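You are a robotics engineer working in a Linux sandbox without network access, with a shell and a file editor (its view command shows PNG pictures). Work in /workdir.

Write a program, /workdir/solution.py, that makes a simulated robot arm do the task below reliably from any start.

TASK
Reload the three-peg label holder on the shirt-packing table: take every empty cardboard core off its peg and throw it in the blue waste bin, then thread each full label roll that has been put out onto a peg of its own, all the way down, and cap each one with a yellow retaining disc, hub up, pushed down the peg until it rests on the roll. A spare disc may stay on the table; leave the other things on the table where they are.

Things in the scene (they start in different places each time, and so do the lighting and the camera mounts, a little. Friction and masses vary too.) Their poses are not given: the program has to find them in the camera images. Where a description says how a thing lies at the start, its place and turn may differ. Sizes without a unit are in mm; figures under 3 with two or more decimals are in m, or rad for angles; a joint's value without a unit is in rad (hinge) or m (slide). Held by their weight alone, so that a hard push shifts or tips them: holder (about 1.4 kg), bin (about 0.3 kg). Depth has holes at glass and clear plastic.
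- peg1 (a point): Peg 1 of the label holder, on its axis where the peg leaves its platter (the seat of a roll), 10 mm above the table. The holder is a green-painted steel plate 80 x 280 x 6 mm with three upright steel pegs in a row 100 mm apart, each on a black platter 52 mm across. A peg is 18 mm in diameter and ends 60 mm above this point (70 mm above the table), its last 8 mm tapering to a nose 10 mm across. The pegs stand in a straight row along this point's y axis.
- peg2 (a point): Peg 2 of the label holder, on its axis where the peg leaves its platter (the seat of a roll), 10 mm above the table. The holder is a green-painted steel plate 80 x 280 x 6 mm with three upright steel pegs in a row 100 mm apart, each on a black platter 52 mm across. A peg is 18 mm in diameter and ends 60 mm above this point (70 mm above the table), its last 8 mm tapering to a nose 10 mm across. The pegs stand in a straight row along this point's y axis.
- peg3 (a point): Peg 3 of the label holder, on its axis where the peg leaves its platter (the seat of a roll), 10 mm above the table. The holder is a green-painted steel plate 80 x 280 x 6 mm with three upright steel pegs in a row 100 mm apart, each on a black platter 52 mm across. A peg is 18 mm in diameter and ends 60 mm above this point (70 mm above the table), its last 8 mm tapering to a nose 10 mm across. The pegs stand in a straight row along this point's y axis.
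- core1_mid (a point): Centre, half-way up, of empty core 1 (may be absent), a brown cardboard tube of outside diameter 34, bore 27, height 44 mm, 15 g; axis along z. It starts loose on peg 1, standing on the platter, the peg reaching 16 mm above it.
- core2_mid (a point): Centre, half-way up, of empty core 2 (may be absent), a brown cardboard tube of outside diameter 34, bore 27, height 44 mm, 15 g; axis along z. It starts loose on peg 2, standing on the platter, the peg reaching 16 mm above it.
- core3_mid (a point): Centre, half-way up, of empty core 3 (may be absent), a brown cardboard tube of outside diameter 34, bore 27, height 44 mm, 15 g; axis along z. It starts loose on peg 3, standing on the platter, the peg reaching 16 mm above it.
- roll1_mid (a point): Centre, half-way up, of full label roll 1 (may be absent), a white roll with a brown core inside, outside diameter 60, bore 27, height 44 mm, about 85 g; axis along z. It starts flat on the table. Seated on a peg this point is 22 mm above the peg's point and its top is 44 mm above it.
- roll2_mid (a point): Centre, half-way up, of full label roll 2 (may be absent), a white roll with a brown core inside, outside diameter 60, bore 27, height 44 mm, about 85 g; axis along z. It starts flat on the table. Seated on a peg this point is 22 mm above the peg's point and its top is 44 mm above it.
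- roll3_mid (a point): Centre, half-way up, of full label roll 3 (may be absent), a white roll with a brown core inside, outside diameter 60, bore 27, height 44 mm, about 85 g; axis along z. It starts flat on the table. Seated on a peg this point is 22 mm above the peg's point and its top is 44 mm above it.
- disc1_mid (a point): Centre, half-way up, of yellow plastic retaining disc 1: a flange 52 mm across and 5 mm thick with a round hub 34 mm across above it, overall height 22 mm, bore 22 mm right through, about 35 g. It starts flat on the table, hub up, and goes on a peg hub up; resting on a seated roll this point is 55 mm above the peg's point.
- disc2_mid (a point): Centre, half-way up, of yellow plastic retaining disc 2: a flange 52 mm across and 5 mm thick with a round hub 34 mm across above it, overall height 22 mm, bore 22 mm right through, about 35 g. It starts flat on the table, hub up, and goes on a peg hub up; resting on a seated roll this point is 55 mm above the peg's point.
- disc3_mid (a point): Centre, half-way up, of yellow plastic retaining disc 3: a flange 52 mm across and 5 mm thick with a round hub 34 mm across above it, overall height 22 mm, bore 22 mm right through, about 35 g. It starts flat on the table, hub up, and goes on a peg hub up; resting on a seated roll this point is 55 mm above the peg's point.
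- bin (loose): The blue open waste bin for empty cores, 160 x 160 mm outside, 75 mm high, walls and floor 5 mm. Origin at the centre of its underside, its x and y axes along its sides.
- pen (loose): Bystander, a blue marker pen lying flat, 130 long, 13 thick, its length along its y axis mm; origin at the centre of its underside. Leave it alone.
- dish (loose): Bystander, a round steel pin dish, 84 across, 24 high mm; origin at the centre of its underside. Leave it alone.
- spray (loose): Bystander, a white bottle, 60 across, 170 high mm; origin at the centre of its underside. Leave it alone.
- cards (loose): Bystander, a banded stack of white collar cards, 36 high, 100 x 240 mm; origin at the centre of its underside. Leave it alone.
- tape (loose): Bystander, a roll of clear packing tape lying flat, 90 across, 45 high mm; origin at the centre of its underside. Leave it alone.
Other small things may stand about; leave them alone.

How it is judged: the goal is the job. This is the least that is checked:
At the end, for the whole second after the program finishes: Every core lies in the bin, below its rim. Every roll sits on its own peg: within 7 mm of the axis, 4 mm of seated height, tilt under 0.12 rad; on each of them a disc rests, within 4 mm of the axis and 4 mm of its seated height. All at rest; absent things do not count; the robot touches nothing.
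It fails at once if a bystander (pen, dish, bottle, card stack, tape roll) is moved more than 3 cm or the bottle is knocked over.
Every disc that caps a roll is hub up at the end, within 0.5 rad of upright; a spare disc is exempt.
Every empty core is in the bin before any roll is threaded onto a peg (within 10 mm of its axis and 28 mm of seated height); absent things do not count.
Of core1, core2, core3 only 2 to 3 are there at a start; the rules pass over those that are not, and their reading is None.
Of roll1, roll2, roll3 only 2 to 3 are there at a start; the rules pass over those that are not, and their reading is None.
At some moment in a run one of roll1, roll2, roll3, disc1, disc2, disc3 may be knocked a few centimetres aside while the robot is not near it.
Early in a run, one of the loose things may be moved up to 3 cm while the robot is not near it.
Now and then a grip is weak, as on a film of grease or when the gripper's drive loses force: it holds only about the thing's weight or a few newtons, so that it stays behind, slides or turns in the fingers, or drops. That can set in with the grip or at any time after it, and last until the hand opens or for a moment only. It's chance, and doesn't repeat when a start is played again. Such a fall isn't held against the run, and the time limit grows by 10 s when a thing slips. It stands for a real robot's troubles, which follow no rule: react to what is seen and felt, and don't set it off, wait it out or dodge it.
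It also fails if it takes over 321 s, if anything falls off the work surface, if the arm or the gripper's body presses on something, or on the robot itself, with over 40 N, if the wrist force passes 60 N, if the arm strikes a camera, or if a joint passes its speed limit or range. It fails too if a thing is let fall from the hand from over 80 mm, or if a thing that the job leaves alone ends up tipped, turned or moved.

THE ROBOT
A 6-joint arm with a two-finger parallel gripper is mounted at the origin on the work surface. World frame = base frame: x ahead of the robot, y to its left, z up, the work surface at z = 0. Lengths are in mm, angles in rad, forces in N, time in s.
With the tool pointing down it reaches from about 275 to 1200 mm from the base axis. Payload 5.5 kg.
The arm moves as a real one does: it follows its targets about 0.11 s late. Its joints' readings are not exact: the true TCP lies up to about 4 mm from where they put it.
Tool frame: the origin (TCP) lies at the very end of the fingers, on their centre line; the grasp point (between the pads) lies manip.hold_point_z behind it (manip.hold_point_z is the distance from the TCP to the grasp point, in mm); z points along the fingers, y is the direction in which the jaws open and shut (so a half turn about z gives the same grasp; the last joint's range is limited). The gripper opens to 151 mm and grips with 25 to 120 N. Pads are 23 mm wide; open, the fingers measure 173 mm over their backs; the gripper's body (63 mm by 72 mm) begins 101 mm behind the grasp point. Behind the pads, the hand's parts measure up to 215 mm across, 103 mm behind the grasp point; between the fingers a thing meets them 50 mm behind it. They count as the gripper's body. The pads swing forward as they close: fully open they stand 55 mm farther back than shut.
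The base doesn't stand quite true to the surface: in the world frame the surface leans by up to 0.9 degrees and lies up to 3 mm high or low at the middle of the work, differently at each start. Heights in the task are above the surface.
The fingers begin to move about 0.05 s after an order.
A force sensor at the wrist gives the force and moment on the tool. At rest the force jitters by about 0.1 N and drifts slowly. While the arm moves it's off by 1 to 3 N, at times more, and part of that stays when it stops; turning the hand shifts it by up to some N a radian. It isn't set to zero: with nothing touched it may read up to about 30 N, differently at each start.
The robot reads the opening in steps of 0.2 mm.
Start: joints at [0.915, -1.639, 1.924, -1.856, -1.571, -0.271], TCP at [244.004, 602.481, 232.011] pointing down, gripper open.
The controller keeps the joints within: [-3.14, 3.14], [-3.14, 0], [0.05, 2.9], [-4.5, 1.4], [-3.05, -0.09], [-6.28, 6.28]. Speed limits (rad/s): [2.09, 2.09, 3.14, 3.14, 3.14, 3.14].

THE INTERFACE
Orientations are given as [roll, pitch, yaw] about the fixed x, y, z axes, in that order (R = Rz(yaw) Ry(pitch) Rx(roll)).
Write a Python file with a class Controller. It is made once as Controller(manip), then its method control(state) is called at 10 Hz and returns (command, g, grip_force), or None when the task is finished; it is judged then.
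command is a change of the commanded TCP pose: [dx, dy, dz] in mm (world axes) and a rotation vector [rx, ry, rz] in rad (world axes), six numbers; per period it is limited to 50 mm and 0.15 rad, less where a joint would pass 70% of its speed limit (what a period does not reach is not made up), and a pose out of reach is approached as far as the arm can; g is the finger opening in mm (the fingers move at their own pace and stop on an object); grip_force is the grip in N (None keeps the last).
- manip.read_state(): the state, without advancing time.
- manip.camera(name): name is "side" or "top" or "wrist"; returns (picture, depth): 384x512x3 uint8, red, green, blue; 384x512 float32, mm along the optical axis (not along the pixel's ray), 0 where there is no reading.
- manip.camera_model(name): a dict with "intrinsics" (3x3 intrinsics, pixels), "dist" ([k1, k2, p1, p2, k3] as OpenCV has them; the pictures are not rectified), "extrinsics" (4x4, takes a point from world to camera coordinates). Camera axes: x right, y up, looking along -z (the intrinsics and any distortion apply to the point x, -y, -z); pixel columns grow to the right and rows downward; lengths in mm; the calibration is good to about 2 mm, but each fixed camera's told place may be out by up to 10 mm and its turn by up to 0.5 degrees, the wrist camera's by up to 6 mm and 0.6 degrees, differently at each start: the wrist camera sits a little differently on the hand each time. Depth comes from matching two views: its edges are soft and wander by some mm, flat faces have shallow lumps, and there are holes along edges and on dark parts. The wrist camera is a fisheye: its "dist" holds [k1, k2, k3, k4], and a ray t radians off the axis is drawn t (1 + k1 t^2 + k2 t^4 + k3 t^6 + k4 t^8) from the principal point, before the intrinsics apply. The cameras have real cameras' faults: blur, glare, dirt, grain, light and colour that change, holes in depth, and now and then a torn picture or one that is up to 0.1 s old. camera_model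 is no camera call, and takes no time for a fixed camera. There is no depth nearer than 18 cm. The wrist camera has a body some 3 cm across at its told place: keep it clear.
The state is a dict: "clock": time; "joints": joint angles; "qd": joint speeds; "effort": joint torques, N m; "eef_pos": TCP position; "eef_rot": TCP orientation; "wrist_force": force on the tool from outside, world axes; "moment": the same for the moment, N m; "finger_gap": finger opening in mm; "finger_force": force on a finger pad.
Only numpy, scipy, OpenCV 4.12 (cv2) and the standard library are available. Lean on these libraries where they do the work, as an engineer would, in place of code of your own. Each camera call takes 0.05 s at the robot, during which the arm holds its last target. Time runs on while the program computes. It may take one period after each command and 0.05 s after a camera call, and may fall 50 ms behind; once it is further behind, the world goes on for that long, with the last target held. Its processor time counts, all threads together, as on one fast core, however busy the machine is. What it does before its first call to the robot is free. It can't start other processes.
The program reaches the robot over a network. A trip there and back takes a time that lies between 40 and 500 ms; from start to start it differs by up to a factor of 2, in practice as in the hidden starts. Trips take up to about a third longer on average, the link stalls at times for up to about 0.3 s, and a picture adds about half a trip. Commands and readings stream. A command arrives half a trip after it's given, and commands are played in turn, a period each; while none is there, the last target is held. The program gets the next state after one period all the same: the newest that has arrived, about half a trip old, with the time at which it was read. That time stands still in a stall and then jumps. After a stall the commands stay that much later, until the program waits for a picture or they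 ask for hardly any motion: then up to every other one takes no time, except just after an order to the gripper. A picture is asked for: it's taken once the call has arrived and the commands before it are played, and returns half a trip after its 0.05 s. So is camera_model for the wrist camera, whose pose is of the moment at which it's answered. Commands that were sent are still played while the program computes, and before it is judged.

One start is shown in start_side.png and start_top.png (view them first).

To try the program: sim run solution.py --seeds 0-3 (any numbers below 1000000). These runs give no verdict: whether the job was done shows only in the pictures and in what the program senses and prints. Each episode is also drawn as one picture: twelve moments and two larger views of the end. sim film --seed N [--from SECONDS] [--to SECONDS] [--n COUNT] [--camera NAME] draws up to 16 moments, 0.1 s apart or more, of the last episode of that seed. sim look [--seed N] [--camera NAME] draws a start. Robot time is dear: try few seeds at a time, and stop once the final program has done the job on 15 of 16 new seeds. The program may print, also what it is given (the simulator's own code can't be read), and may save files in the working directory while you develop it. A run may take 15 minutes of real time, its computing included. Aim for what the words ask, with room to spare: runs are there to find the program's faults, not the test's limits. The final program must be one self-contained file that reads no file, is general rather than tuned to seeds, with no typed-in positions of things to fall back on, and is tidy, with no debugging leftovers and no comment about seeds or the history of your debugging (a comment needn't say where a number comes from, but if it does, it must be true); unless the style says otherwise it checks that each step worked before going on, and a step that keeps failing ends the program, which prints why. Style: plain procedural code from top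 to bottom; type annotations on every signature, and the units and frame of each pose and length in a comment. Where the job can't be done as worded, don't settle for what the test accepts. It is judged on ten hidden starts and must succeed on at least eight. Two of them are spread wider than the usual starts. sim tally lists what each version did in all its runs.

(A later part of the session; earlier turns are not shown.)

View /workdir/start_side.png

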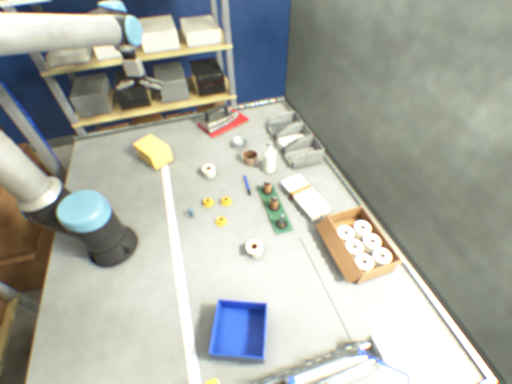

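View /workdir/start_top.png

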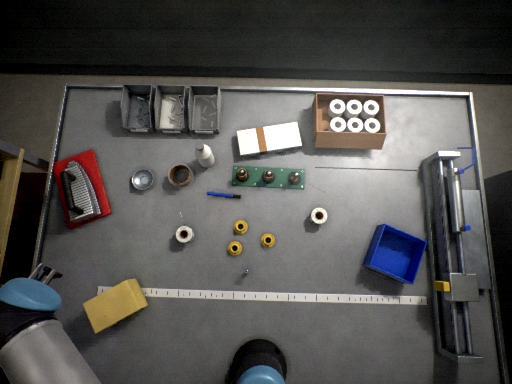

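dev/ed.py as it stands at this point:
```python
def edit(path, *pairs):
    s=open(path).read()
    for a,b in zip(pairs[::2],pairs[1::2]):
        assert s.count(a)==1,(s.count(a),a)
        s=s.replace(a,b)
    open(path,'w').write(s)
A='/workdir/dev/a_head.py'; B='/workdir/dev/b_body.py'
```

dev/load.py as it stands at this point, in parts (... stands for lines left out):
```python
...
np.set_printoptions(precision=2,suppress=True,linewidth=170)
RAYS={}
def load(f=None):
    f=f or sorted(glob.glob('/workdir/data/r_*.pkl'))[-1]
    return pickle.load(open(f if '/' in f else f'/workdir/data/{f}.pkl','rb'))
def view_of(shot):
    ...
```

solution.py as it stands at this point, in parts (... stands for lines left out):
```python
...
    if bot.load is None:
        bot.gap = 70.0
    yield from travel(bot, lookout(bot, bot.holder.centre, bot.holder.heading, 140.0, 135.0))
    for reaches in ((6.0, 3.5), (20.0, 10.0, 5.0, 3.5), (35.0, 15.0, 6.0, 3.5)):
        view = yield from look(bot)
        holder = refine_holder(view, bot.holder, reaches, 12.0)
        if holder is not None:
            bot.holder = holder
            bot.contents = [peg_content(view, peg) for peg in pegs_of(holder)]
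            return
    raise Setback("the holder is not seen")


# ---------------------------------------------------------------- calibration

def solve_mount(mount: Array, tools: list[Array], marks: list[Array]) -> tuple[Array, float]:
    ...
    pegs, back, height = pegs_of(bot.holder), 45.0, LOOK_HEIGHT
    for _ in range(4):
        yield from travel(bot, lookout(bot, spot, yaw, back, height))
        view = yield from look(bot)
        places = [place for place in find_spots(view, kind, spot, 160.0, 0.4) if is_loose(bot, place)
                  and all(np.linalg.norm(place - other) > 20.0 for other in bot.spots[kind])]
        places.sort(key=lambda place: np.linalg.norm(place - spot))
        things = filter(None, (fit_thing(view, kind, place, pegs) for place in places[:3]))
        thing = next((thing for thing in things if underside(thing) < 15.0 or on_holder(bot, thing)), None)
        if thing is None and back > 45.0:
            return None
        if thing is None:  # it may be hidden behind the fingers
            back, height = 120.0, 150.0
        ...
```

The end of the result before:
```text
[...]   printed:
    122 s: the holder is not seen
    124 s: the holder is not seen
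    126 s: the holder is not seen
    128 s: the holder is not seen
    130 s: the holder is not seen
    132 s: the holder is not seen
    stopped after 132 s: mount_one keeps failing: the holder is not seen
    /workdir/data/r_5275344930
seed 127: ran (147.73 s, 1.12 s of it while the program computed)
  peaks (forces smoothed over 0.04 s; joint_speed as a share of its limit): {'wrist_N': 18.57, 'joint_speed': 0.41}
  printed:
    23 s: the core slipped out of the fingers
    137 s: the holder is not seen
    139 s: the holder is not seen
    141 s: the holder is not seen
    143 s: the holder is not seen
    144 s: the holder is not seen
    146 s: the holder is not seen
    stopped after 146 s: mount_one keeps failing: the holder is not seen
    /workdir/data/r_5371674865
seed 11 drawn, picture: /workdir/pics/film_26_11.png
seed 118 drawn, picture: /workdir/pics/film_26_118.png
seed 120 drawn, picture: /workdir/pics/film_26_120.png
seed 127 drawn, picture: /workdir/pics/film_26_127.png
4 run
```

```bash
cd /workdir; for f in data/r_*.txt; do echo $f; grep -E '^   holder' $f | awk '{printf "%s ", $NF} END{print ""}'; grep -E 'mount|touch|area|RESYNC' $f; grep -E 'pegshift' $f | tr '\n' ' '; echo; grep -E '^[0-9.]+ (pick|thread|bin) ' $f | awk '{printf "%s:%.0f ", $2,$NF} END{print ""}'; grep '^   ring' $f | awk '{printf "%s ", $NF} END{print ""}'; done; grep -vE '^   (holder|peg|ring|fit)' data/r_5346310132.txt | head -50; python3 - <<'E'
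exec(open('dev/load.py').read())
ps=[]
for f in sorted(glob.glob('data/r_*.pkl')):
    S,L,H=load(f); ps.append(panel(S[-1],(176,40,160,220),3))
sheet(ps,4)
E
```

View /workdir/m.png

```text
data/r_5275344930.txt
57 74 69 69 70 89 65 60 59 39 43 10 10 10 10 12 10 10 10 10 10 11 10 9 12 9 9 11 10 
   mount [ 0.73  1.72 -0.5  -3.14 -4.73] 0.7421422887987319 0.25572193071600813
   touch [-3.04  3.57  9.38] 2.818748024090567
   area 3872.0
stopped after 132 s: mount_one keeps failing: the holder is not seen
   pegshift [ 0.03 -0.01]    pegshift [ 0.71 -0.88]    pegshift [ 1.42 -0.77] 
pick:14 bin:14 pick:14 bin:5 pick:14 thread:14 pick:14 thread:14 pick:14 thread:14 
21 24 22 
data/r_5331362715.txt
53 69 55 58 57 71 81 57 56 56 34 37 10 7 9 10 9 11 8 9 9 9 3 9 11 9 8 8 7 8 
   mount [-0.56  1.16  1.17  3.76 -3.32] 0.3686362184477687 0.1151181451212993
   touch [-2.54  0.9   6.69] 2.5822668675117626
   area 6112.0
stopped after 147 s: mount_one keeps failing: the holder is not seen
   pegshift [ 0.23 -0.19]    pegshift [0.64 0.05]    pegshift [1.07 0.35] 
pick:14 bin:14 pick:14 bin:5 pick:14 pick:14 bin:4 pick:14 thread:14 pick:14 thread:14 pick:14 thread:14 
24 24 24 
data/r_5346310132.txt
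56 74 60 60 55 70 85 66 50 59 28 43 8 9 9 8 8 8 8 9 8 8 9 8 8 8 8 8 8 8 
   mount [ 5.44 -0.79  5.04  1.38  3.33] 0.64995343755254 0.22162868050404005
   touch [-3.1   1.39  8.94] 2.240987931163616
   area 6224.0
stopped after 156 s: mount_one keeps failing: the holder is not seen
   pegshift [0.45 0.14]    pegshift [ 0.17 -0.3 ]    pegshift [0.41 0.11] 
pick:14 bin:14 pick:14 pick:14 bin:5 pick:14 bin:4 pick:14 thread:14 pick:14 thread:14 pick:14 thread:14 
24 23 24 
data/r_5371674865.txt
57 83 59 63 55 62 79 70 50 62 25 42 8 9 8 9 8 8 8 9 9 9 9 8 8 8 9 8 8 7 
   mount [ 2.84  0.37 -4.65 -1.95  1.79] 0.42994206412424774 0.15069944840268956
   touch [-3.07  2.5   8.59] 1.6973361509699174
   area 6288.0
stopped after 146 s: mount_one keeps failing: the holder is not seen
   pegshift [ 0.16 -0.2 ]    pegshift [ 0.22 -0.22]    pegshift [ 0.05 -0.13] 
pick:14 pick:14 bin:14 pick:14 bin:6 pick:14 bin:4 pick:14 thread:14 pick:14 thread:14 pick:14 thread:14 
24 24 24 
   spot roll [420. -28.] 0.6
   spot roll [480. 408.] 0.57
   spot roll [ 528. -244.] 0.45
   shot 1 2.5 [331.74 303.96 292.1    0.75   0.  ]
   outline holder [559.08  -8.99] [270.72  75.29]
   outline bin [ 383.63 -413.89] [184.67 167.43]
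   spot core [580.  88.] 0.35
   spot roll [488. 396.] 0.77
   spot disc [472. 256.] 0.88
   spot disc [588. 268.] 0.86
   spot disc [468.  44.] 0.84
   shot 2 4.6 [434.54 111.2  292.52   0.25   0.  ]
   spot core [580.  84.] 0.62
   spot core [556. -12.] 0.58
   spot core [ 532. -108.] 0.45
   spot roll [484. 400.] 0.82
   spot roll [424. -40.] 0.77
   spot roll [556. -12.] 0.38
   spot roll [ 532. -112.] 0.36
   spot disc [468. 256.] 0.9
   spot disc [584. 268.] 0.89
   spot disc [464.  48.] 0.78
   shot 3 6.5 [ 434.46 -110.63  292.64   -0.25    0.  ]
   spot core [552.  -8.] 0.65
   spot core [ 528. -104.] 0.5
   spot core [572.  88.] 0.35
   spot roll [ 524. -248.] 0.75
   spot roll [420. -32.] 0.6
   spot roll [576.  92.] 0.37
   spot roll [552.  -8.] 0.35
   spot roll [ 528. -104.] 0.33
   spot disc [460.  52.] 0.89
   shot 4 8.5 [ 328.14 -305.34  292.35   -0.75    0.  ]
   spot core [ 524. -104.] 0.35
   spot roll [ 524. -244.] 0.79
   mount [ 5.44 -0.79  5.04  1.38  3.33] 0.64995343755254 0.22162868050404005
   shot 5 18.8 [ 527.03 -140.38  135.03    1.34    0.  ]
18.8 contents ['core', 'core', 'core']
   touch [-3.1   1.39  8.94] 2.240987931163616
23.7 pick Thing(kind='core', centre=array([ 535.61, -101.02,   32.  ]), axis=array([0., 0., 1.])) [ 535.61 -101.02   26.17    1.31    0.  ] 14.0
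   gripped 31.787000000000003 24.511846832669733
   shot 6 31.6 [ 359.66 -490.34  125.56    1.28    0.  ]
   outline bin [ 382.69 -399.17] [163.55 163.72]
   load 273 [-0.1  -0.25  0.62] [-0.02 -0.01  1.  ] 0.5
31.6 bin [ 382.69 -399.17   21.17    1.28    0.  ] 13.993655697424211
37.4 pick Thing(kind='core', centre=array([559.71,  -3.97,  32.  ]), axis=array([0., 0., 1.])) [559.71  -3.97  26.17   1.31   0.  ] 14.0
   gripped 32.504 1.8529729949659668
44 s: the grip on the core is weak
   shot 7 46.5 [ 526.02 -140.06  135.01    1.33    0.  ]
46.5 contents ['bare', 'core', 'core']
```

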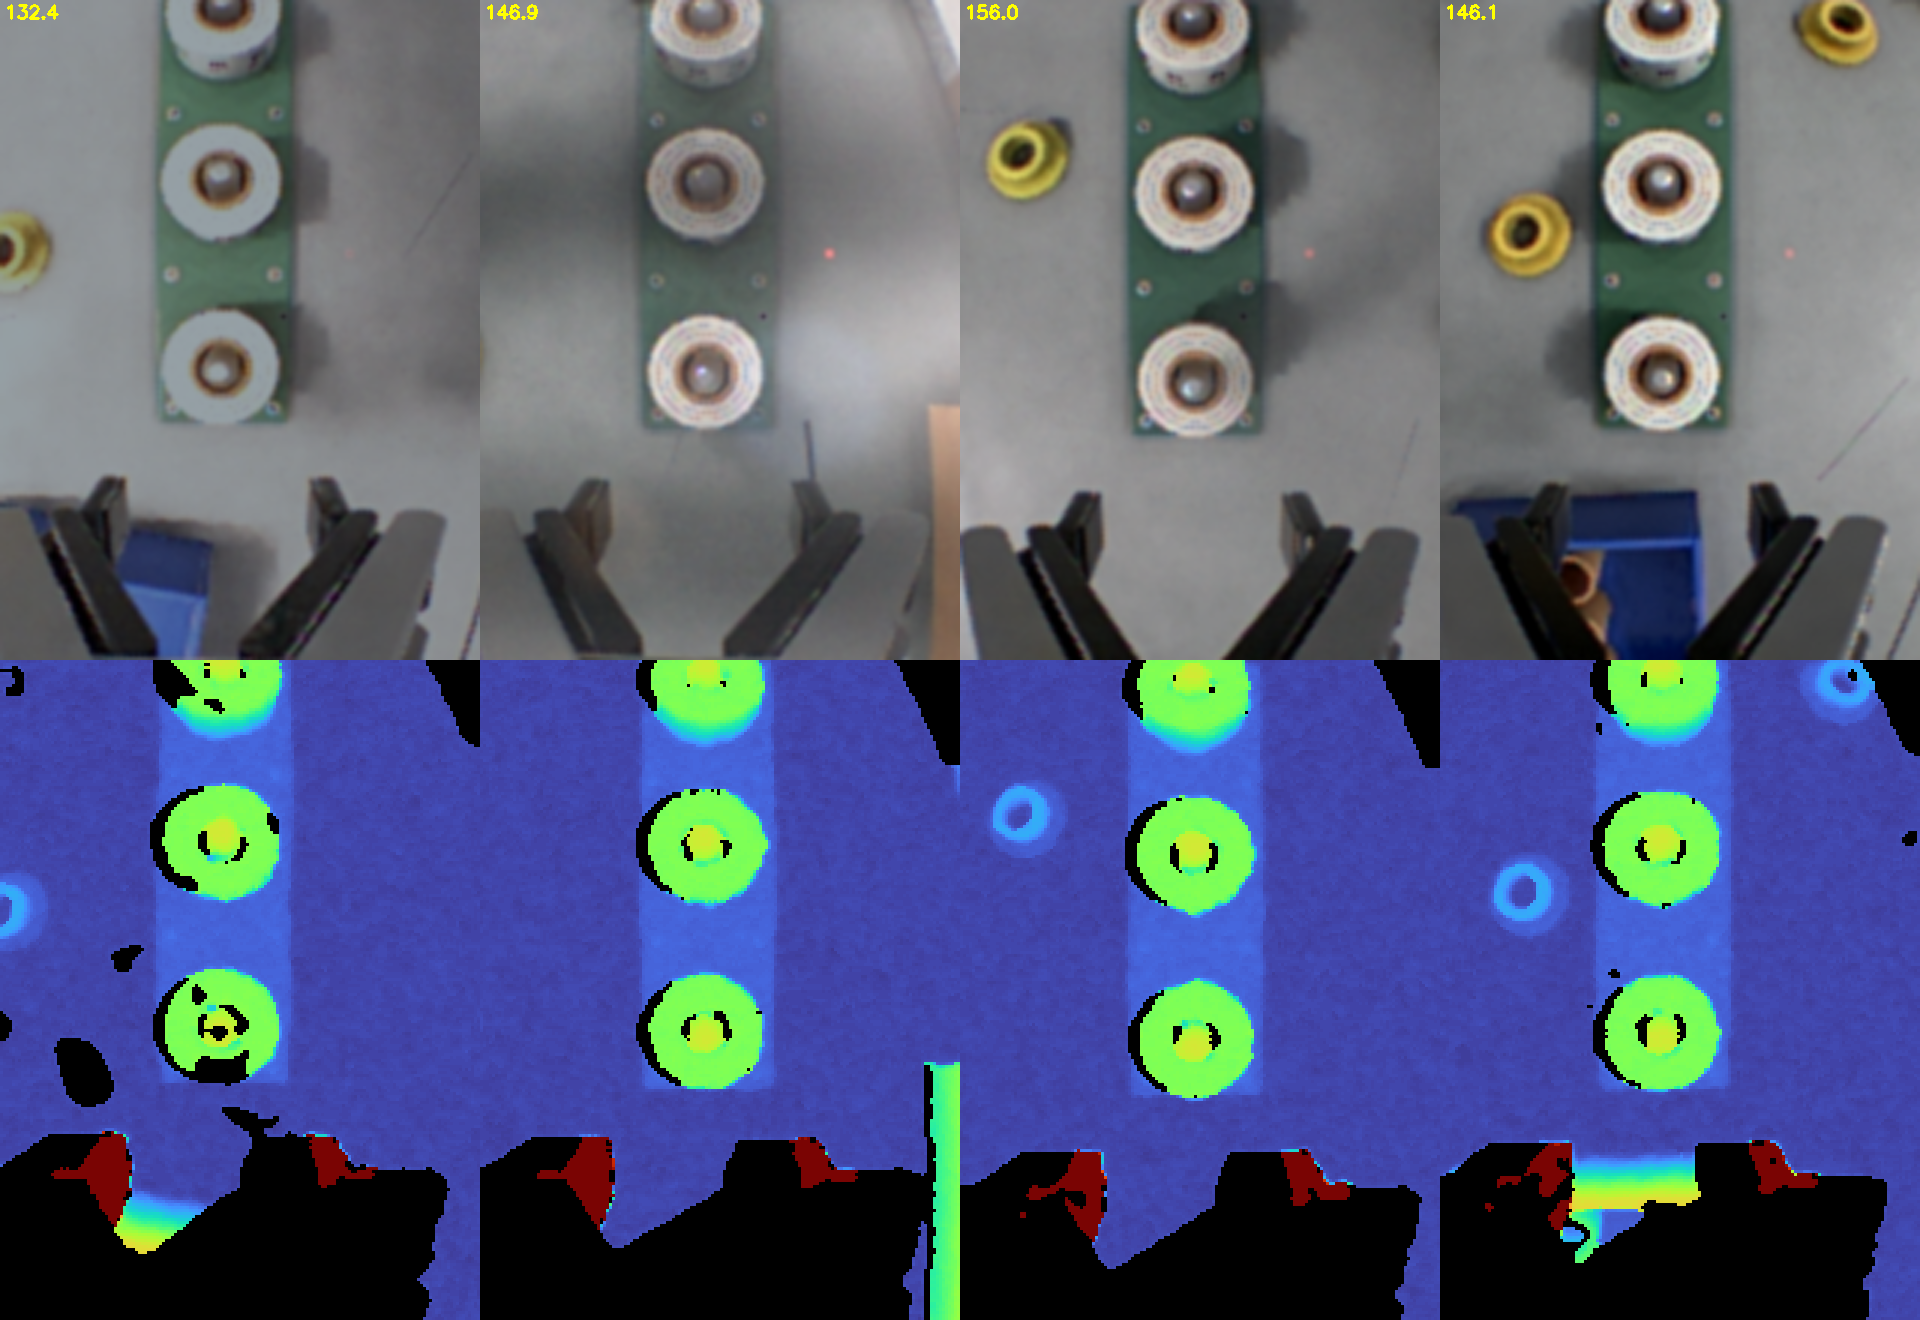

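```bash
cd /workdir/dev; python3 - <<'E'
from ed import *
s=open(B).read(); a=s.index('    for reaches in ((6.0, 3.5)'); b=s.index('# ---------------------------------------------------------------- calibration')
s=s[:a]+'''    view = yield from look(bot)
    # Rolls hide most of the edges across the holder; it keeps its last known place if too few are seen.
    bot.holder = (refine_holder(view, bot.holder, (6.0, 3.5), 7.0)
                  or refine_holder(view, bot.holder, (20.0, 10.0, 5.0, 3.5), 20.0) or bot.holder)
    bot.contents = [peg_content(view, peg) for peg in pegs_of(bot.holder)]
    #DEV print(round(bot.state['clock'],1), 'contents', bot.contents)


'''+s[b:]
open(B,'w').write(s)
E
cd ..; python3 dev/build.py; awk 'length>120{print FILENAME":"FNR": "length}' solution.py; sed -n '455,1320p' solution.py
```

```bash
cd /workdir; rm data/r_*.pkl; mv data/r_*.txt data/old; sim run dev/devsol.py --seeds 120,100,122,128; for f in data/r_*.txt; do echo $f; grep -E '^   holder' $f | awk '{printf "%s ", $NF} END{print ""}'; grep -E 'mount|touch|area|RESYNC' $f; grep -E 'pegshift|slide' $f | tr '\n' ' '; echo; grep -E '^[0-9.]+ (pick|thread|bin) ' $f | awk '{printf "%s:%.0f ", $2,$NF} END{print ""}'; grep '^   ring' $f | awk '{printf "%s ", $NF} END{print ""}'; done
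```

```text
solution.py:350: 122
solution.py:673: 121
solution.py:769: 123
solution.py:939: 123
solution.py:1091: 122
solution.py:1193: 122
            and abs(thing.centre[2] - SEATED[thing.kind]) < 3.5 and lean_of(thing) < 0.2)


def peg_content(view: View, peg: Array) -> str:
    """What is on the peg at (x, y) (mm, table frame): bare, core, roll, disc (on a roll), or blocked."""
    points = view.points[view.solid & (np.hypot(*np.moveaxis(view.points[..., :2] - peg, -1, 0)) < 32.0)]
    radius = np.linalg.norm(points[:, :2] - peg, axis=1)
    raised = (points[:, 2] > 22.0) & (points[:, 2] < 120.0)
    if len(points) < 150:
        raise Setback("a peg is not seen")
    close, wide = raised[(radius > 13.5) & (radius < 20.0)].mean(), raised[radius > 24.0].mean()
    yellow = points_near(view, peg, 28.0, "disc")
    if (yellow[:, 2] > 13.0).sum() > 0.25 * len(points):
        return "disc" if is_seated(fit_thing(view, "disc", peg, peg[None]), peg) else "blocked"
    if wide > 0.12:
        return "roll" if is_seated(fit_thing(view, "roll", peg, peg[None]), peg) else "blocked"
    return "core" if close > 0.3 else "bare"


# ---------------------------------------------------------------- the robot and what it knows

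@dataclass
class Robot:
    """Everything the procedures share."""
    manip: Any
    state: dict
    sent: Array  # 4x4, commanded tool frame to world frame, mm
    pose: Array  # the same as a hand pose: mm and rad, table frame
    home: Array  # hand pose at the start, out of the top camera's way
    gap: float  # commanded opening, mm
    models: dict  # the cameras' models, with their pixels' rays
    mount: Array  # 4x4, wrist camera frame to tool frame, mm
    table: Array = field(default_factory=lambda: np.eye(4))  # table frame to world frame, mm
    heights: Array = field(default_factory=lambda: np.zeros(MAP_SHAPE))  # mm above the table
    holder: Optional[Outline] = None
    bin: Optional[Outline] = None
    contents: list[str] = field(default_factory=list)  # what is on each peg
    binned: int = 0  # cores set down in the bin
    spots: dict = field(default_factory=lambda: {kind: [] for kind in TUBES})  # of loose things: mm, table frame
    load: Optional[Thing] = None  # the thing in the hand, with centre (mm) and axis in the tool frame
    width: float = 0.0  # opening on the load, mm
    lost_at: Optional[Array] = None  # where the load left the fingers: (x, y), mm, table frame


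def tool_frame(pose: Array) -> Array:
    """4x4, tool frame to table frame (mm), for a hand pose."""
    return rigid(Rotation.from_euler("xyz", [np.pi, pose[4], pose[3]]), pose[:3])


def measured_tool(state: dict) -> Array:
    """4x4, tool frame to world frame (mm), as the robot reads it."""
    return rigid(Rotation.from_euler("xyz", state["eef_rot"]), state["eef_pos"])


def measured_height(bot: Robot) -> float:
    """Height (mm, table frame) of the TCP as the robot reads it."""
    return float(apply(np.linalg.inv(bot.table), np.asarray(bot.state["eef_pos"]))[2])


def set_table(bot: Robot, table: Array) -> None:
    """Adopt a new table frame (4x4, table to world frame, mm) without shifting the TCP."""
    bot.table = table
    bot.pose[:3] = apply(np.linalg.inv(table), bot.sent[:3, 3])


def carried(load: Thing, pose: Array) -> Thing:
    """A load (tool frame) as a thing in the table frame when the hand has a pose."""
    frame = tool_frame(pose)
    return Thing(load.kind, apply(frame, load.centre), frame[:3, :3] @ load.axis)


def in_hand(thing: Thing, pose: Array) -> Thing:
    """A thing (table frame) as a load in the tool frame when the hand has a pose."""
    frame = np.linalg.inv(tool_frame(pose))
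    return Thing(thing.kind, apply(frame, thing.centre), frame[:3, :3] @ thing.axis)


def underside(thing: Thing) -> float:
    """Height (mm, table frame) of a thing's lowest point."""
    return float(thing.centre[2] - extent(thing.kind, -thing.axis[2]))


def at_height(pose: Array, height: float) -> Array:
    """The same hand pose at another height (mm, table frame)."""
    return np.concatenate([pose[:2], [height], pose[3:]])


def between(start: Array, goal: Array, part: float) -> Array:
    """The hand pose a part of the way from start to goal, going round the base rather than cutting across."""
    pose = start + (goal - start) * part
    radius = np.interp(part, [0, 1], [np.hypot(*start[:2]), np.hypot(*goal[:2])])
    pose[:2] *= radius / np.hypot(*pose[:2])
    return pose


def nearest_turn(yaw: float, present: float) -> float:
    """The yaw (rad), give or take whole turns, nearest to the present one that the last joint can take."""
    turns = [turn for turn in yaw % (2 * np.pi) + 2 * np.pi * np.arange(-2, 2) if abs(turn) < 4.0]
    return min(turns, key=lambda turn: abs(turn - present))


# ---------------------------------------------------------------- room for the hand

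def retreat(gap: float) -> float:
    """How far (mm) the fingertips stand behind the TCP at an opening (mm)."""
    return LINK - np.sqrt(LINK ** 2 - (gap / 2) ** 2)


def hand_boxes(gap: float, load: Optional[Thing]) -> Array:
    """Boxes (n x 2 corners x 3, mm, tool frame, the +y half only) around the hand and its load."""
    jaw, tip = gap / 2, -retreat(gap)
    boxes = [[(-12, jaw, tip - 30), (12, jaw + 12, tip)],  # pad
             [(-14, jaw, tip - 52), (14, jaw + 24, tip - 30)],  # finger
             [(-26, jaw, tip - 125), (26, jaw + 34, tip - 52)],  # links
             [(-26, 0, -125), (26, jaw, -66)],
             [(-38, 0, -270), (38, 50, -115)],  # body
             [(38, 0, -250), (105, 30, -198)],  # camera
             [(-70, 0, -420), (70, 70, -270)]]  # wrist
    if load is not None:
        ahead, behind = (np.array([extent(load.kind, sign * part) for part in load.axis]) for sign in (1, -1))
        boxes.append([load.centre - behind, load.centre + ahead])
    return np.array(boxes, dtype=float)


def obstacles(heights: Array, xy: Array, radius: float, floor: float) -> Array:
    """Points (mm, table frame) filling what the map shows above floor (mm) within radius (mm) of xy."""
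    cells = np.argwhere(heights > floor)
    tops = np.column_stack([cells * MAP_CELL + MAP_ORIGIN, heights[tuple(cells.T)]])
    tops = tops[np.linalg.norm(tops[:, :2] - xy, axis=1) < radius]
    columns = (tops[None] - np.arange(0.0, 200.0, 25.0)[:, None, None] * UP).reshape(-1, 3)
    return columns[columns[:, 2] > floor]


def clearance(points: Array, pose: Array, boxes: Array, enough: float) -> float:
    """Least distance (mm), up to enough, between points (mm, table frame) and the hand's boxes at a pose."""
    local = apply(np.linalg.inv(tool_frame(pose)), points)
    local[:, 1] = np.abs(local[:, 1])
    local = local[(local[:, 1] < boxes[:, 1, 1].max() + enough) & (np.abs(local[:, 0]) < 105 + enough)]
    outside = np.maximum(np.maximum(boxes[:, :1] - local, local - boxes[:, 1:]), 0.0)
    return float(np.sqrt((outside ** 2).sum(axis=-1).min(initial=enough ** 2)))


def in_reach(pose: Array) -> bool:
    """Whether a hand pose keeps the wrist well inside the arm's reach."""
    wrist = apply(tool_frame(pose), np.array([0.0, 0.0, -390.0]))  # mm, tool frame
    return 300.0 < np.hypot(*wrist[:2]) < 1100.0 and np.hypot(*pose[:2]) > 280.0


def roomiest(points: Array, poses: list[Array], boxes: Array, yaw: float) -> tuple[Array, float]:
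    """The hand pose with most room among points (mm, table frame), and that room (mm).

    Of poses with room enough, one that gives tall things a wide berth and is near a yaw (rad) is taken.
    """
    poses = [np.array([*pose[:3], nearest_turn(pose[3], yaw), pose[4]]) for pose in poses if in_reach(pose)]
    if not poses:
        raise Setback("a thing is out of reach")
    rooms = np.array([clearance(points, pose, boxes, 14.0) for pose in poses])
    berths = np.array([clearance(points[points[:, 2] > TALL], pose, boxes, 45.0) for pose in poses])
    best = int(np.argmax(rooms + 0.2 * berths - 1.5 * np.abs(np.array(poses)[:, 3] - yaw)))
    return poses[best], float(rooms[best])


def without(heights: Array, xy: Array, radius: float) -> Array:
    """The map with everything within radius (mm) of xy (mm, table frame) taken away."""
    x, y = np.indices(MAP_SHAPE) * MAP_CELL + (MAP_ORIGIN - xy)[:, None, None]
    return np.where(np.hypot(x, y) < radius, 0.0, heights)


# ---------------------------------------------------------------- moving

def step(bot: Robot) -> Steps:
    """Command the present hand pose for one period, and notice if the load has gone."""
    target = bot.table @ tool_frame(bot.pose)
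    turn = Rotation.from_matrix(target[:3, :3] @ bot.sent[:3, :3].T).as_rotvec()
    change = np.concatenate([target[:3, 3] - bot.sent[:3, 3], turn])
    bot.sent = target
    yield change, bot.gap, GRIP_FORCE
    if bot.load is not None and bot.lost_at is None and bot.state["finger_gap"] < bot.gap + 3.0:
        bot.lost_at = np.array(bot.state["eef_pos"][:2])


def move(bot: Robot, goal: Array, speed: float = SPEED) -> Steps:
    """Move to a hand pose, easing in and out, at up to a speed (mm/s)."""
    start = bot.pose.copy()
    swing = abs(np.arctan2(goal[1], goal[0]) - np.arctan2(start[1], start[0]))  # rad, of the base
    distance = np.linalg.norm(goal[:3] - start[:3]) / np.cos(swing / 2)
    turn = max(abs(goal[3] - start[3]) + 0.6 * swing, 1.3 * swing) + abs(goal[4] - start[4])
    if max(abs(start[4]), abs(goal[4])) > 0.3:  # a leaning hand swings the whole arm
        turn, speed = 2.2 * turn, min(speed, 200.0)
    duration = max(1.5 * np.hypot(distance / speed, turn / TURN_RATE), 0.075 * np.sqrt(distance), 0.7 * np.sqrt(turn))
    for part in np.linspace(0.0, 1.0, int(duration / PERIOD) + 2)[1:]:
        bot.pose = between(start, goal, part ** 2 * (3 - 2 * part))
        yield from step(bot)


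def settle(bot: Robot) -> Steps:
    """Wait until the arm stands at the commanded pose, making up for any motion it has left out."""
    for _ in range(3):
        for _ in range(20):
            yield from step(bot)
            error = np.linalg.inv(bot.sent) @ measured_tool(bot.state)
            off = np.linalg.norm(error[:3, 3]) + 200.0 * Rotation.from_matrix(error[:3, :3]).magnitude()  # mm
            if off < 0.6 and np.abs(bot.state["qd"]).max() < 0.02:
                return
        if off > 45.0:
            break
        bot.sent = measured_tool(bot.state)
    raise Failure("the arm does not reach the commanded pose")


def travel(bot: Robot, goal: Array) -> Steps:
    """Go to a hand pose: directly if the way is free, otherwise over what is in it."""
    boxes = hand_boxes(max(bot.gap, bot.state["finger_gap"]), bot.load)
    start, length = bot.pose.copy(), np.linalg.norm(goal[:2] - bot.pose[:2])
    lowest, level = min(start[2], goal[2]), max(start[2], goal[2])
    reach = 130.0 if start[4] == goal[4] == 0 else 450.0  # mm
    points = obstacles(bot.heights, between(start, goal, 0.5)[:2], 0.7 * length + reach, max(lowest - 55.0, 8.0))
    needed = min(clearance(points, end, boxes, 9.0) for end in (start, goal)) - 1.0
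    parts = np.linspace(0.0, 1.0, int(length / 25.0 + abs(goal[3] - start[3]) / 0.3 + abs(goal[4] - start[4]) / 0.2) + 2)
    ways = [(start, goal)] + [(at_height(start, h), at_height(goal, h)) for h in level + np.arange(0.0, 151.0, 30.0)]
    for first, last in ways:
        if all(clearance(points, between(first, last, part), boxes, 9.0) >= max(needed, 3.0) for part in parts):
            for waypoint in (first, last, goal):
                if not np.allclose(waypoint, bot.pose):
                    yield from move(bot, waypoint)
            return
    raise Setback("there is no free way for the hand")


def lower(bot: Robot, height: float, speed: float) -> Steps:
    """Lower the TCP to a height (mm, table frame) at a speed (mm/s), stopping on contact.

    Returns the contact force (N, world frame), or None if nothing was touched. The command never runs far
    ahead of the latest reading, which bounds the force however late the readings are.
    """
    resting = np.array(bot.state["wrist_force"])
    for _ in range(200):
        push, actual = bot.state["wrist_force"] - resting, measured_height(bot)
        if np.linalg.norm(push) > CONTACT:
            bot.pose[2] = actual
            yield from step(bot)
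            return push
        if actual < height + 0.4 or bot.lost_at is not None:
            return None
        bot.pose[2] = min(bot.pose[2], max(height, bot.pose[2] - speed * PERIOD, actual - 0.4 * speed))
        yield from step(bot)
    raise Failure("the arm does not move down")


def rise(bot: Robot, height: float) -> Steps:
    """Raise the TCP straight up to at least a height (mm, table frame)."""
    if bot.pose[2] < height:
        yield from move(bot, at_height(bot.pose, height), 200.0)


def set_gap(bot: Robot, gap: float) -> Steps:
    """Move the fingers to an opening (mm) and wait until they are there or have stopped on something."""
    bot.gap, before, since = gap, bot.state["finger_gap"], bot.state
    for _ in range(25):
        yield from step(bot)
        now = bot.state["finger_gap"]
        if abs(now - since["finger_gap"]) > 0.4:
            since = bot.state
        if abs(now - gap) < 1.0 or (abs(now - before) > 2.0 and bot.state["clock"] - since["clock"] > 0.15):
            return


def release(bot: Robot) -> Steps:
    """Open the fingers and lift them clear."""
    bot.load, bot.lost_at = None, None
    yield from set_gap(bot, bot.width + PLAY)
    yield from rise(bot, max(LOOK_HEIGHT, min(bot.pose[2] + 40.0, 140.0)))


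def check_grip(bot: Robot) -> None:
    """Raise a setback if the load has left the fingers."""
    if bot.lost_at is not None:
        raise Setback(f"the {bot.load.kind} slipped out of the fingers")


# ---------------------------------------------------------------- looking

def update_map(bot: Robot, points: Array) -> None:
    """Enter points (mm, table frame) into the map, leaving out lone spikes."""
    seen = height_map(points[(points[:, 2] > -15.0) & (points[:, 2] < 200.0)])
    trusted = seen < ndimage.rank_filter(np.nan_to_num(seen), -3, size=3) + 12.0
    flank = (bot.heights > TALL) & (seen > 12.0)  # the side of a tall thing says nothing of its top
    heights = np.where(trusted, np.where(flank, np.fmax(seen, bot.heights), seen), bot.heights)
    tall = np.where(trusted & (seen > TALL), seen, 0.0)
    bot.heights = np.maximum(heights, ndimage.maximum_filter(tall, 5))  # steep sides give little depth


def take_stock(bot: Robot, view: View, radius: float) -> None:
    """Note the holder and the bin, if not yet known, and the loose things within radius (mm) of the camera."""
    bot.holder = bot.holder or find_outline(view, "holder", PLATE_SIZE, -10.0, 25.0)
    bot.bin = bot.bin or find_outline(view, "bin", (BIN_SIZE, BIN_SIZE), -10.0, 90.0)
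    for kind, spots in bot.spots.items():
        spots += [spot for spot in find_spots(view, kind, view.camera[:2, 3], radius, 1.2)
                  if all(np.linalg.norm(spot - other) > 40.0 for other in spots)]
< truncated lines 306-576 >
...d}")
    bot.gap, bot.width, upright = width + PLAY, width, lean_of(thing) < 0.1
    top = thing.centre[2] + extent(thing.kind, thing.axis[2])
    level = top - retreat(bot.gap) + 12.0 * abs(np.sin(pose[4]))  # of the TCP when the fingertips pass the top
    yield from travel(bot, at_height(pose, max(level + 25.0, LOOK_HEIGHT)))
    yield from set_gap(bot, bot.gap)
    yield from move(bot, at_height(pose, level + 3.0))
    yield from settle(bot)
    pace = CREEP if room < 5.0 else 25.0 if upright else 12.0  # mm/s
    for height, speed in ((max(level - 3.0, pose[2]), CREEP), (pose[2], pace)):
        if (yield from lower(bot, height, speed)) is not None:
            raise Setback(f"the fingers met something on the way to the {thing.kind}")
    yield from set_gap(bot, width - (12.0 if upright else 28.0))
    if not bot.gap + 5.0 < bot.state["finger_gap"] < width + (3.0 if upright else 12.0):
        raise Setback(f"the fingers did not close on the {thing.kind}")
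    if bot.state["finger_force"] < 0.6 * GRIP_FORCE:
        raise Setback(f"the grip on the {thing.kind} is weak")
    bot.load, bot.width = in_hand(thing, bot.pose), min(width, bot.state["finger_gap"])
    bot.load.centre[1] = 0.0  # the jaws centre it
    yield from rise(bot, bot.pose[2] + max(CARRY[thing.kind] - underside(thing), 25.0))
    if not on_holder(bot, thing):
        bot.heights = without(bot.heights, thing.centre[:2], RADIUS[thing.kind] + 10.0)


def measure_load(bot: Robot, view: View) -> bool:
    """Measure how the load sits in the fingers; False unless it is upright and has hardly slid."""
    check_grip(bot)
    expected = carried(bot.load, bot.pose)
    points = points_near(view, expected.centre[:2], RADIUS[expected.kind] + 10.0, expected.kind)
    points = points[points[:, 2] > underside(expected) - 8.0]
    local = apply(np.linalg.inv(tool_frame(bot.pose)), points)
    points = points[(np.abs(local[:, 1]) < bot.width / 2 - 3.5) | (local[:, 0] > 17.0)]  # leave out the fingers
    if len(points) < 60:
        return False
    top, points = float(np.percentile(points[:, 2], 92)), points[::max(1, len(points) // 250)]
    fits = []
    for turn in (0.0, 0.7, -0.7, 1.4, -1.4):  # rad, about the jaws' line
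        axis = Rotation.from_rotvec(turn * tool_frame(bot.pose)[:3, 1]).apply(expected.axis)
        start = Thing(expected.kind, np.append(expected.centre[:2], top - extent(expected.kind, axis[2])), axis)
        fits.append(fit_pose(start, points, top))
        if fits[-1][1] < 1.4:
            break
    fitted, misfit = min(fits, key=lambda fit: fit[1])
    if misfit > 2.0:
        return False
    upright, shift = lean_of(fitted) < 0.1, np.linalg.norm(fitted.centre - expected.centre)
    if shift > 2.0 or not upright or lean_of(expected) > 0.1:
        bot.load = in_hand(Thing(fitted.kind, fitted.centre, UP if upright else fitted.axis), bot.pose)
    return upright and shift < 7.0


# ---------------------------------------------------------------- placing

def free_place(bot: Robot, tilt: float) -> Array:
    """The nearest hand pose, at a tilt (rad), that stands the load on a free part of the table."""
    boxes = hand_boxes(bot.width + PLAY, bot.load)
    level = np.array([0.0, 0.0, 0.0, 0.0, tilt])
    pad = retreat(bot.width) * np.cos(tilt) - 12.0 * abs(np.sin(tilt))  # mm, its lowest corner above the TCP
    height = max(-underside(carried(bot.load, level)), 3.0 - pad)
    busy = bot.heights > 8.0
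    busy |= cv2.dilate(footprint(np.column_stack([pegs_of(bot.holder), np.zeros(3)])), np.ones((25, 25), np.uint8)) > 0
    xy = np.argwhere(ndimage.distance_transform_edt(np.pad(~busy, 1))[1:-1:5, 1:-1:5] * MAP_CELL > 75.0)
    xy = xy * 5 * MAP_CELL + MAP_ORIGIN
    xy = xy[(np.hypot(*xy.T) > 340.0) & (np.hypot(*xy.T) < 800.0)]
    for place in xy[np.argsort(np.linalg.norm(xy - bot.pose[:2], axis=1))][:60:3]:
        poses = [np.array([*place, height, yaw, tilt]) for yaw in bot.pose[3] + np.arange(12) * np.pi / 6]
        if any(map(in_reach, poses)):
            pose, room = roomiest(obstacles(bot.heights, place, 420.0 if tilt else 140.0, 8.0), poses, boxes, bot.pose[3])
            if room > 12.0:
                return pose
    raise Failure(f"there is no free place to put the {bot.load.kind} down")


def put_down(bot: Robot, doubt: float) -> Steps:
    """Stand the load on a free part of the table, as nearly upright as the hand can lean, and let it go.

    doubt (mm) is how much lower than thought the load may hang.
    """
    kind, axis = bot.load.kind, bot.load.axis
    if kind != "disc" and axis[2] > 0:  # either end may be up
        axis = -axis
    tilt = float(np.clip(-np.arctan2(axis[0], -axis[2]), -1.1, 1.1))
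    pose = free_place(bot, tilt if abs(tilt) > 0.1 and abs(axis[1]) < 0.6 else 0.0)
    upright = np.append(bot.pose[:4], 0.0)
    yield from travel(bot, at_height(upright, max(bot.pose[2], 115.0)))
    yield from travel(bot, np.array([*pose[:2], 115.0, pose[3], 0.0]))
    yield from travel(bot, at_height(pose, 115.0))
    yield from move(bot, at_height(pose, pose[2] + doubt))
    yield from settle(bot)
    yield from lower(bot, pose[2] + 0.5, CREEP)
    check_grip(bot)
    bot.spots[kind].insert(0, carried(bot.load, bot.pose).centre[:2])
    yield from release(bot)
    yield from travel(bot, np.append(bot.pose[:4], 0.0))


def look_into_bin(bot: Robot) -> Steps:
    """Look into the bin, note where it stands now, and return the view."""
    yaw = min((nearest_turn(bot.bin.heading + side * np.pi / 2, bot.pose[3]) for side in range(4)),
              key=lambda turn: abs(turn - bot.pose[3]))
    for back, height in ((85.0, 125.0), (100.0, 190.0)):
        yield from travel(bot, lookout(bot, bot.bin.centre, yaw, back, height))
        view = yield from look(bot)
        seen = find_outline(view, "bin", (BIN_SIZE, BIN_SIZE), 62.0, 85.0)
        if seen is not None:
            bot.bin = seen
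            return view
    raise Setback("the bin is not seen")


def cores_in_bin(view: View, outline: Outline) -> int:
    """The number of cores below the rim of the bin, judged by the area that they take up."""
    points = points_near(view, outline.centre, BIN_SIZE, "core")
    points = points[(np.abs(within(outline, points[:, :2])).max(axis=1) < BIN_SIZE / 2) & (points[:, 2] > 16.0)]
    area = (ring_mean(footprint(points[points[:, 2] < BIN_RIM]), 0.0, 9.0) > 0.01).sum() * MAP_CELL ** 2
    return round(area / 1900.0)  # mm^2 of a core with a 9 mm border, less what it shares with its neighbours


def bin_core(bot: Robot) -> Steps:
    """Set the core in the hand on the freest part of the bin's floor."""
    check_grip(bot)
    yield from travel(bot, np.append(bot.pose[:4], 0.0))
    known = measure_load(bot, (yield from look_into_bin(bot)))
    yaw = bot.pose[3] + (bot.bin.heading - bot.pose[3] + np.pi / 4) % (np.pi / 2) - np.pi / 4
    height = BIN_FLOOR + bot.pose[2] - underside(carried(bot.load, bot.pose))
    poses = [np.array([*(bot.bin.centre + shift * direction(yaw)), height, yaw, 0.0]) for shift in (0.0, 44.0, -44.0)]
    pose, room = roomiest(obstacles(bot.heights, bot.bin.centre, 140.0, 15.0), poses,
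                          hand_boxes(bot.width + PLAY, bot.load), yaw)
    yield from travel(bot, at_height(pose, bot.pose[2]))
    yield from move(bot, at_height(pose, height + BIN_RIM))
    yield from settle(bot)
    if (yield from lower(bot, height + (50.0 if room < 1.5 else 6.0 if known else 26.0), 40.0)) is None:
        yield from lower(bot, height + 0.5, CREEP)
    if bot.lost_at is None and bot.pose[2] > height + 55.0:
        raise Setback("the core met something at the bin's rim")
    check_grip(bot)
    yield from release(bot)
    bot.binned += 1


def peg_travel(kind: str) -> float:
    """How far (mm) a thing moves down a peg from meeting its top to being seated."""
    return PEG_TOP - SEATED[kind] + HALF_HEIGHT[kind]


def slide_down(bot: Robot, seat: float) -> Steps:
    """Lower the load over the peg until it is pressed on its seat, with the TCP then at seat (mm, table frame).

    Where it catches on the way, it is lifted a little and moved the way the peg pushes it.
    """
    past_nose = max(seat + peg_travel(bot.load.kind) - 11.0, seat + 3.0)
    for _ in range(4):
        push = None
        for height, speed in ((past_nose, CREEP), (seat + 3.0, 25.0), (seat - 3.0, CREEP / 2)):
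            if push is None and bot.pose[2] > height + 0.5:
                push = yield from lower(bot, height, speed)
        check_grip(bot)
        if bot.pose[2] < seat + 2.5:
            return
        yield from move(bot, bot.pose + [*(1.2 * push[:2] / max(np.linalg.norm(push[:2]), 3.0)), 2.5, 0.0, 0.0])
        for _ in range(6):
            yield from step(bot)
    raise Setback(f"the {bot.load.kind} does not go down the peg")


def thread(bot: Robot, index: int) -> Steps:
    """Put the roll or disc in the hand on a peg."""
    kind, peg = bot.load.kind, pegs_of(bot.holder)[index]
    drop = bot.pose[2] - carried(bot.load, bot.pose).centre[2]  # mm from the TCP down to the load's centre
    poses = [np.array([*peg, SEATED[kind] + drop, bot.holder.heading + turn, 0.0]) for turn in np.arange(24) * np.pi / 12]
    points = obstacles(without(bot.heights, peg, 40.0), peg, 140.0, 14.0)
    seated, room = roomiest(points, poses, hand_boxes(bot.width + PLAY, None), bot.holder.heading)
    if room < 1.5:
        raise Failure(f"there is no room for the hand at peg {index + 1}")
    yield from travel(bot, lookout(bot, peg, seated[3], 45.0, CARRY[kind] + HALF_HEIGHT[kind] + drop))
    view = yield from look(bot)
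    if not measure_load(bot, view):
        raise Setback(f"the {kind} has shifted in the fingers")
    bot.holder = refine_holder(view, bot.holder, (4.0, 3.0), 15.0) or bot.holder
    shift = np.append(pegs_of(bot.holder)[index], SEATED[kind]) - carried(bot.load, bot.pose).centre
    seated = bot.pose + [*shift, 0.0, 0.0]
    yield from move(bot, at_height(seated, bot.pose[2]))
    yield from move(bot, at_height(seated, seated[2] + peg_travel(kind) + 3.0))
    yield from settle(bot)
    yield from slide_down(bot, seated[2])
    yield from release(bot)


# ---------------------------------------------------------------- the job

def recover(bot: Robot) -> Steps:
    """After a setback, get the hand empty, upright and clear of everything, and look at the holder again."""
    if bot.load is not None and bot.lost_at is None:
        yield from rise(bot, 115.0)
        yield from settle(bot)
    if bot.load is not None and bot.lost_at is None:
        try:
            yield from put_down(bot, 26.0)
        except Setback as setback:
            if bot.load is not None and bot.lost_at is None:
                raise Failure(f"the {bot.load.kind} cannot be put down: {setback}") from setback
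    if bot.lost_at is not None:
        bot.spots[bot.load.kind].insert(0, bot.lost_at)
    yield from release(bot)
    yield from travel(bot, np.append(bot.pose[:4], 0.0))
    if bot.contents:
        yield from inspect_holder(bot)


def persist(bot: Robot, procedure: Any, *arguments: Any) -> Steps:
    """Run a procedure, recovering from its setbacks and starting it again, a limited number of times."""
    reason = None
    for _ in range(TRIES):
        try:
            if reason is not None:
                yield from recover(bot)
            return (yield from procedure(bot, *arguments))
        except Setback as setback:
            reason = setback
            print(f"{bot.state['clock']:.0f} s: {setback}")
    raise Failure(f"{procedure.__name__} keeps failing: {reason}")


def take(bot: Robot, thing: Thing) -> Steps:
    """Pick a loose thing up; if that fails before it is held, remember where it lies."""
    try:
        yield from pick(bot, thing)
    except Setback:
        bot.spots[thing.kind].insert(0, thing.centre[:2])
        raise


def clear_cores(bot: Robot, total: int) -> Steps:
    """Move cores from the pegs, or from where they fell, until the bin is seen to hold all of them."""
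    for _ in range(total + 2):
        if "core" in bot.contents:
            index = bot.contents.index("core")
            yield from pick(bot, Thing("core", np.append(pegs_of(bot.holder)[index], SEATED["core"]), UP))
            bot.contents[index] = "bare"
        elif bot.binned < total and (core := (yield from fetch(bot, "core"))) is not None:
            yield from take(bot, core)
        else:
            break
        yield from bin_core(bot)
    seen = cores_in_bin((yield from look_into_bin(bot)), bot.bin)
    yield from inspect_holder(bot)
    if seen < total or "core" in bot.contents:
        bot.binned = seen
        raise Setback(f"{seen} of {total} cores are seen in the bin and {bot.contents.count('core')} on the pegs")


def mount_one(bot: Robot, kind: str, count: int) -> Steps:
    """See to it that more than count pegs hold a roll (or a disc); returns False if no such thing is left."""
    needs = "bare" if kind == "roll" else "roll"
    for _ in range(4):
        if bot.contents.count(kind) > count:
            return True
        thing = yield from fetch(bot, kind, 3 - count - bot.contents.count("roll") if kind == "disc" else 0)
        if thing is None:
            return False
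        yield from take(bot, thing)
        check_grip(bot)
        if lean_of(thing) >= FALLEN:
            yield from put_down(bot, 10.0)
            continue
        yield from travel(bot, np.append(bot.pose[:4], 0.0))
        if not measure_load(bot, (yield from look(bot))):
            raise Setback(f"the {kind} has shifted in the fingers")
        if "blocked" in bot.contents:
            yield from inspect_holder(bot)
        if needs not in bot.contents:
            raise Setback(f"no peg is ready for the {kind}")
        index = bot.contents.index(needs)
        yield from thread(bot, index)
        yield from inspect_holder(bot)
        if bot.contents[index] != kind:
            bot.spots[kind].insert(0, pegs_of(bot.holder)[index])
            raise Setback(f"the {kind} is not seated on peg {index + 1}")
        return True
    raise Setback(f"the {kind} does not stand up")


def job(bot: Robot) -> Steps:
    """The whole task."""
    yield from persist(bot, find_fixtures)
    yield from persist(bot, calibrate_camera)
    yield from persist(bot, calibrate_height)
    bot.spots = {kind: [spot for spot in spots if is_loose(bot, spot)] for kind, spots in bot.spots.items()}
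    yield from persist(bot, clear_cores, bot.contents.count("core"))
    put_out, rolls = max(len(bot.spots["roll"]), 2), 0
    while rolls < 3 and (yield from persist(bot, mount_one, "roll", rolls)):
        rolls += 1
    for discs in range(rolls):
        if not (yield from persist(bot, mount_one, "disc", discs)):
            raise Failure("no disc is left for a roll")
    if rolls < min(put_out, 3):
        raise Failure(f"only {rolls} of {put_out} rolls were found again and threaded")
```

```text
seed 120: ran (176.57 s, 0.76 s of it while the program computed)
  peaks (forces smoothed over 0.04 s; joint_speed as a share of its limit): {'wrist_N': 19.39, 'joint_speed': 0.41}
  printed:
    done after 175 s: 3 rolls threaded and capped
    /workdir/data/r_6118872774
seed 100: ran (147.52 s, 1.24 s of it while the program computed)
  peaks (forces smoothed over 0.04 s; joint_speed as a share of its limit): {'wrist_N': 19.31, 'joint_speed': 0.41}
  printed:
    done after 146 s: 2 rolls threaded and capped
    /workdir/data/r_5970196558
seed 122: ran (189.82 s, 1.17 s of it while the program computed)
  peaks (forces smoothed over 0.04 s; joint_speed as a share of its limit): {'wrist_N': 19.01, 'joint_speed': 0.41}
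  printed:
    148 s: the grip on the disc is weak
    done after 188 s: 3 rolls threaded and capped
    /workdir/data/r_6145808248
seed 128: ran (169.44 s, 1.04 s of it while the program computed)
  peaks (forces smoothed over 0.04 s; joint_speed as a share of its limit): {'wrist_N': 15.65, 'joint_speed': 0.41}
  printed:
    done after 168 s: 3 rolls threaded and capped
    /workdir/data/r_6082953851
seed 100 drawn, picture: /workdir/pics/film_30_100.png
seed 120 drawn, picture: /workdir/pics/film_30_120.png
seed 122 drawn, picture: /workdir/pics/film_30_122.png
seed 128 drawn, picture: /workdir/pics/film_30_128.png
4 run
data/r_5970196558.txt
60 88 65 70 73 89 66 58 61 35 29 39 37 40 
   mount [ 4.02  0.29  1.76  0.47 -0.76] 0.3890340948071582 0.15392622769139408
   touch [-2.71  1.52  9.32] -1.9407811092042095
   area 4016.0
   pegshift [ 0.08 -0.12]    slide [-2.39  1.21  6.14] 0.38    pegshift [ 0.25 -0.01]    slide [-4.02  0.71 10.47] 0.27    pegshift [ 0.05 -0.01]    slide [-3.49  1.31  9.48] 0.28    pegshift [0.2 0.1]    slide [-3.36  1.02  9.69] 0.22 
pick:14 bin:14 pick:14 bin:5 pick:14 thread:14 pick:14 thread:14 pick:14 thread:14 pick:14 thread:14 
24 24 48 48 
data/r_6082953851.txt
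50 82 64 64 64 82 60 51 50 30 42 9 6 9 4 9 19 10 
   mount [-3.42 -4.49 -1.67 -0.65 -1.63] 0.40728961577802636 0.1487350034694164
   touch [-2.84  1.71  8.56] -0.15760315660003243
   area 4144.0
   pegshift [ 0.07 -0.04]    slide [-1.5   1.64  6.94] 0.19    pegshift [ 0.05 -0.15]    slide [-1.93  0.79  7.48] 0.18    pegshift [ 0.11 -0.34]    slide [-3.32  0.83 10.51] 0.2    pegshift [0. 0.]    slide [-2.24  0.88  8.32] 0.29    pegshift [0. 0.]    slide [-1.91  0.71  7.04] 0.31    pegshift [ 0.12 -1.55]    slide [-1.55  0.49  6.74] 0.32 
pick:14 bin:14 pick:14 bin:5 pick:14 thread:14 pick:14 thread:14 pick:4 thread:14 pick:14 thread:14 pick:14 thread:14 pick:14 thread:14 
24 24 24 48 48 48 
data/r_6118872774.txt
57 76 68 68 70 92 66 56 58 36 43 9 9 10 4 9 19 10 
   mount [ 0.74  1.7  -0.52 -3.2  -4.68] 0.7192734795421529 0.25441837408161466
   touch [-3.25  3.74 10.74] 2.8504149275584894
   area 3920.0
   pegshift [ 0.09 -0.16]    slide [-1.29  1.74  5.84] 0.19    pegshift [ 0.68 -0.92]    slide [-2.94  2.29  9.16] -0.02    pegshift [ 1.24 -0.64]    slide [-2.83  1.97  9.11] 0.23    pegshift [0. 0.]    slide [-1.75  1.64  6.3 ] 0.23    pegshift [0. 0.]    slide [-2.68  2.29  8.48] 0.11    pegshift [ 1.52 -0.24]    slide [-3.12  1.26  8.21] 0.23 
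pick:14 bin:14 pick:14 bin:5 pick:14 thread:14 pick:14 thread:14 pick:14 thread:14 pick:14 thread:14 pick:14 thread:14 pick:14 thread:14 
24 24 24 48 42 48 
data/r_6145808248.txt
53 71 48 51 54 82 61 54 57 31 40 9 9 7 8 5 8 17 6 7 
   mount [ 2.68 -1.84 -0.96 -0.81 -0.75] 0.26255536130997825 0.09367315927059539
   touch [-2.23  1.41  5.4 ] 3.762581809703221
   area 6064.0
   pegshift [-0.18 -0.16]    slide [-3.42  2.21  8.87] 0.2    pegshift [-0.15 -0.36]    slide [-7.2   1.97 14.33] 0.22    pegshift [-0.39 -0.6 ]    slide [-4.06  0.17  8.69] 0.4    pegshift [0. 0.]    slide [-2.19  0.87  6.3 ] 0.27    pegshift [0. 0.]    slide [-3.7   1.13  9.2 ] 0.13    pegshift [ 0.02 -0.23]    slide [-3.26  0.51  7.73] 0.33 
pick:14 bin:14 pick:14 bin:5 pick:14 bin:4 pick:14 thread:14 pick:14 thread:14 pick:14 thread:14 pick:14 thread:14 pick:14 pick:14 thread:14 pick:14 thread:14 
24 24 24 47 48 48 43
```

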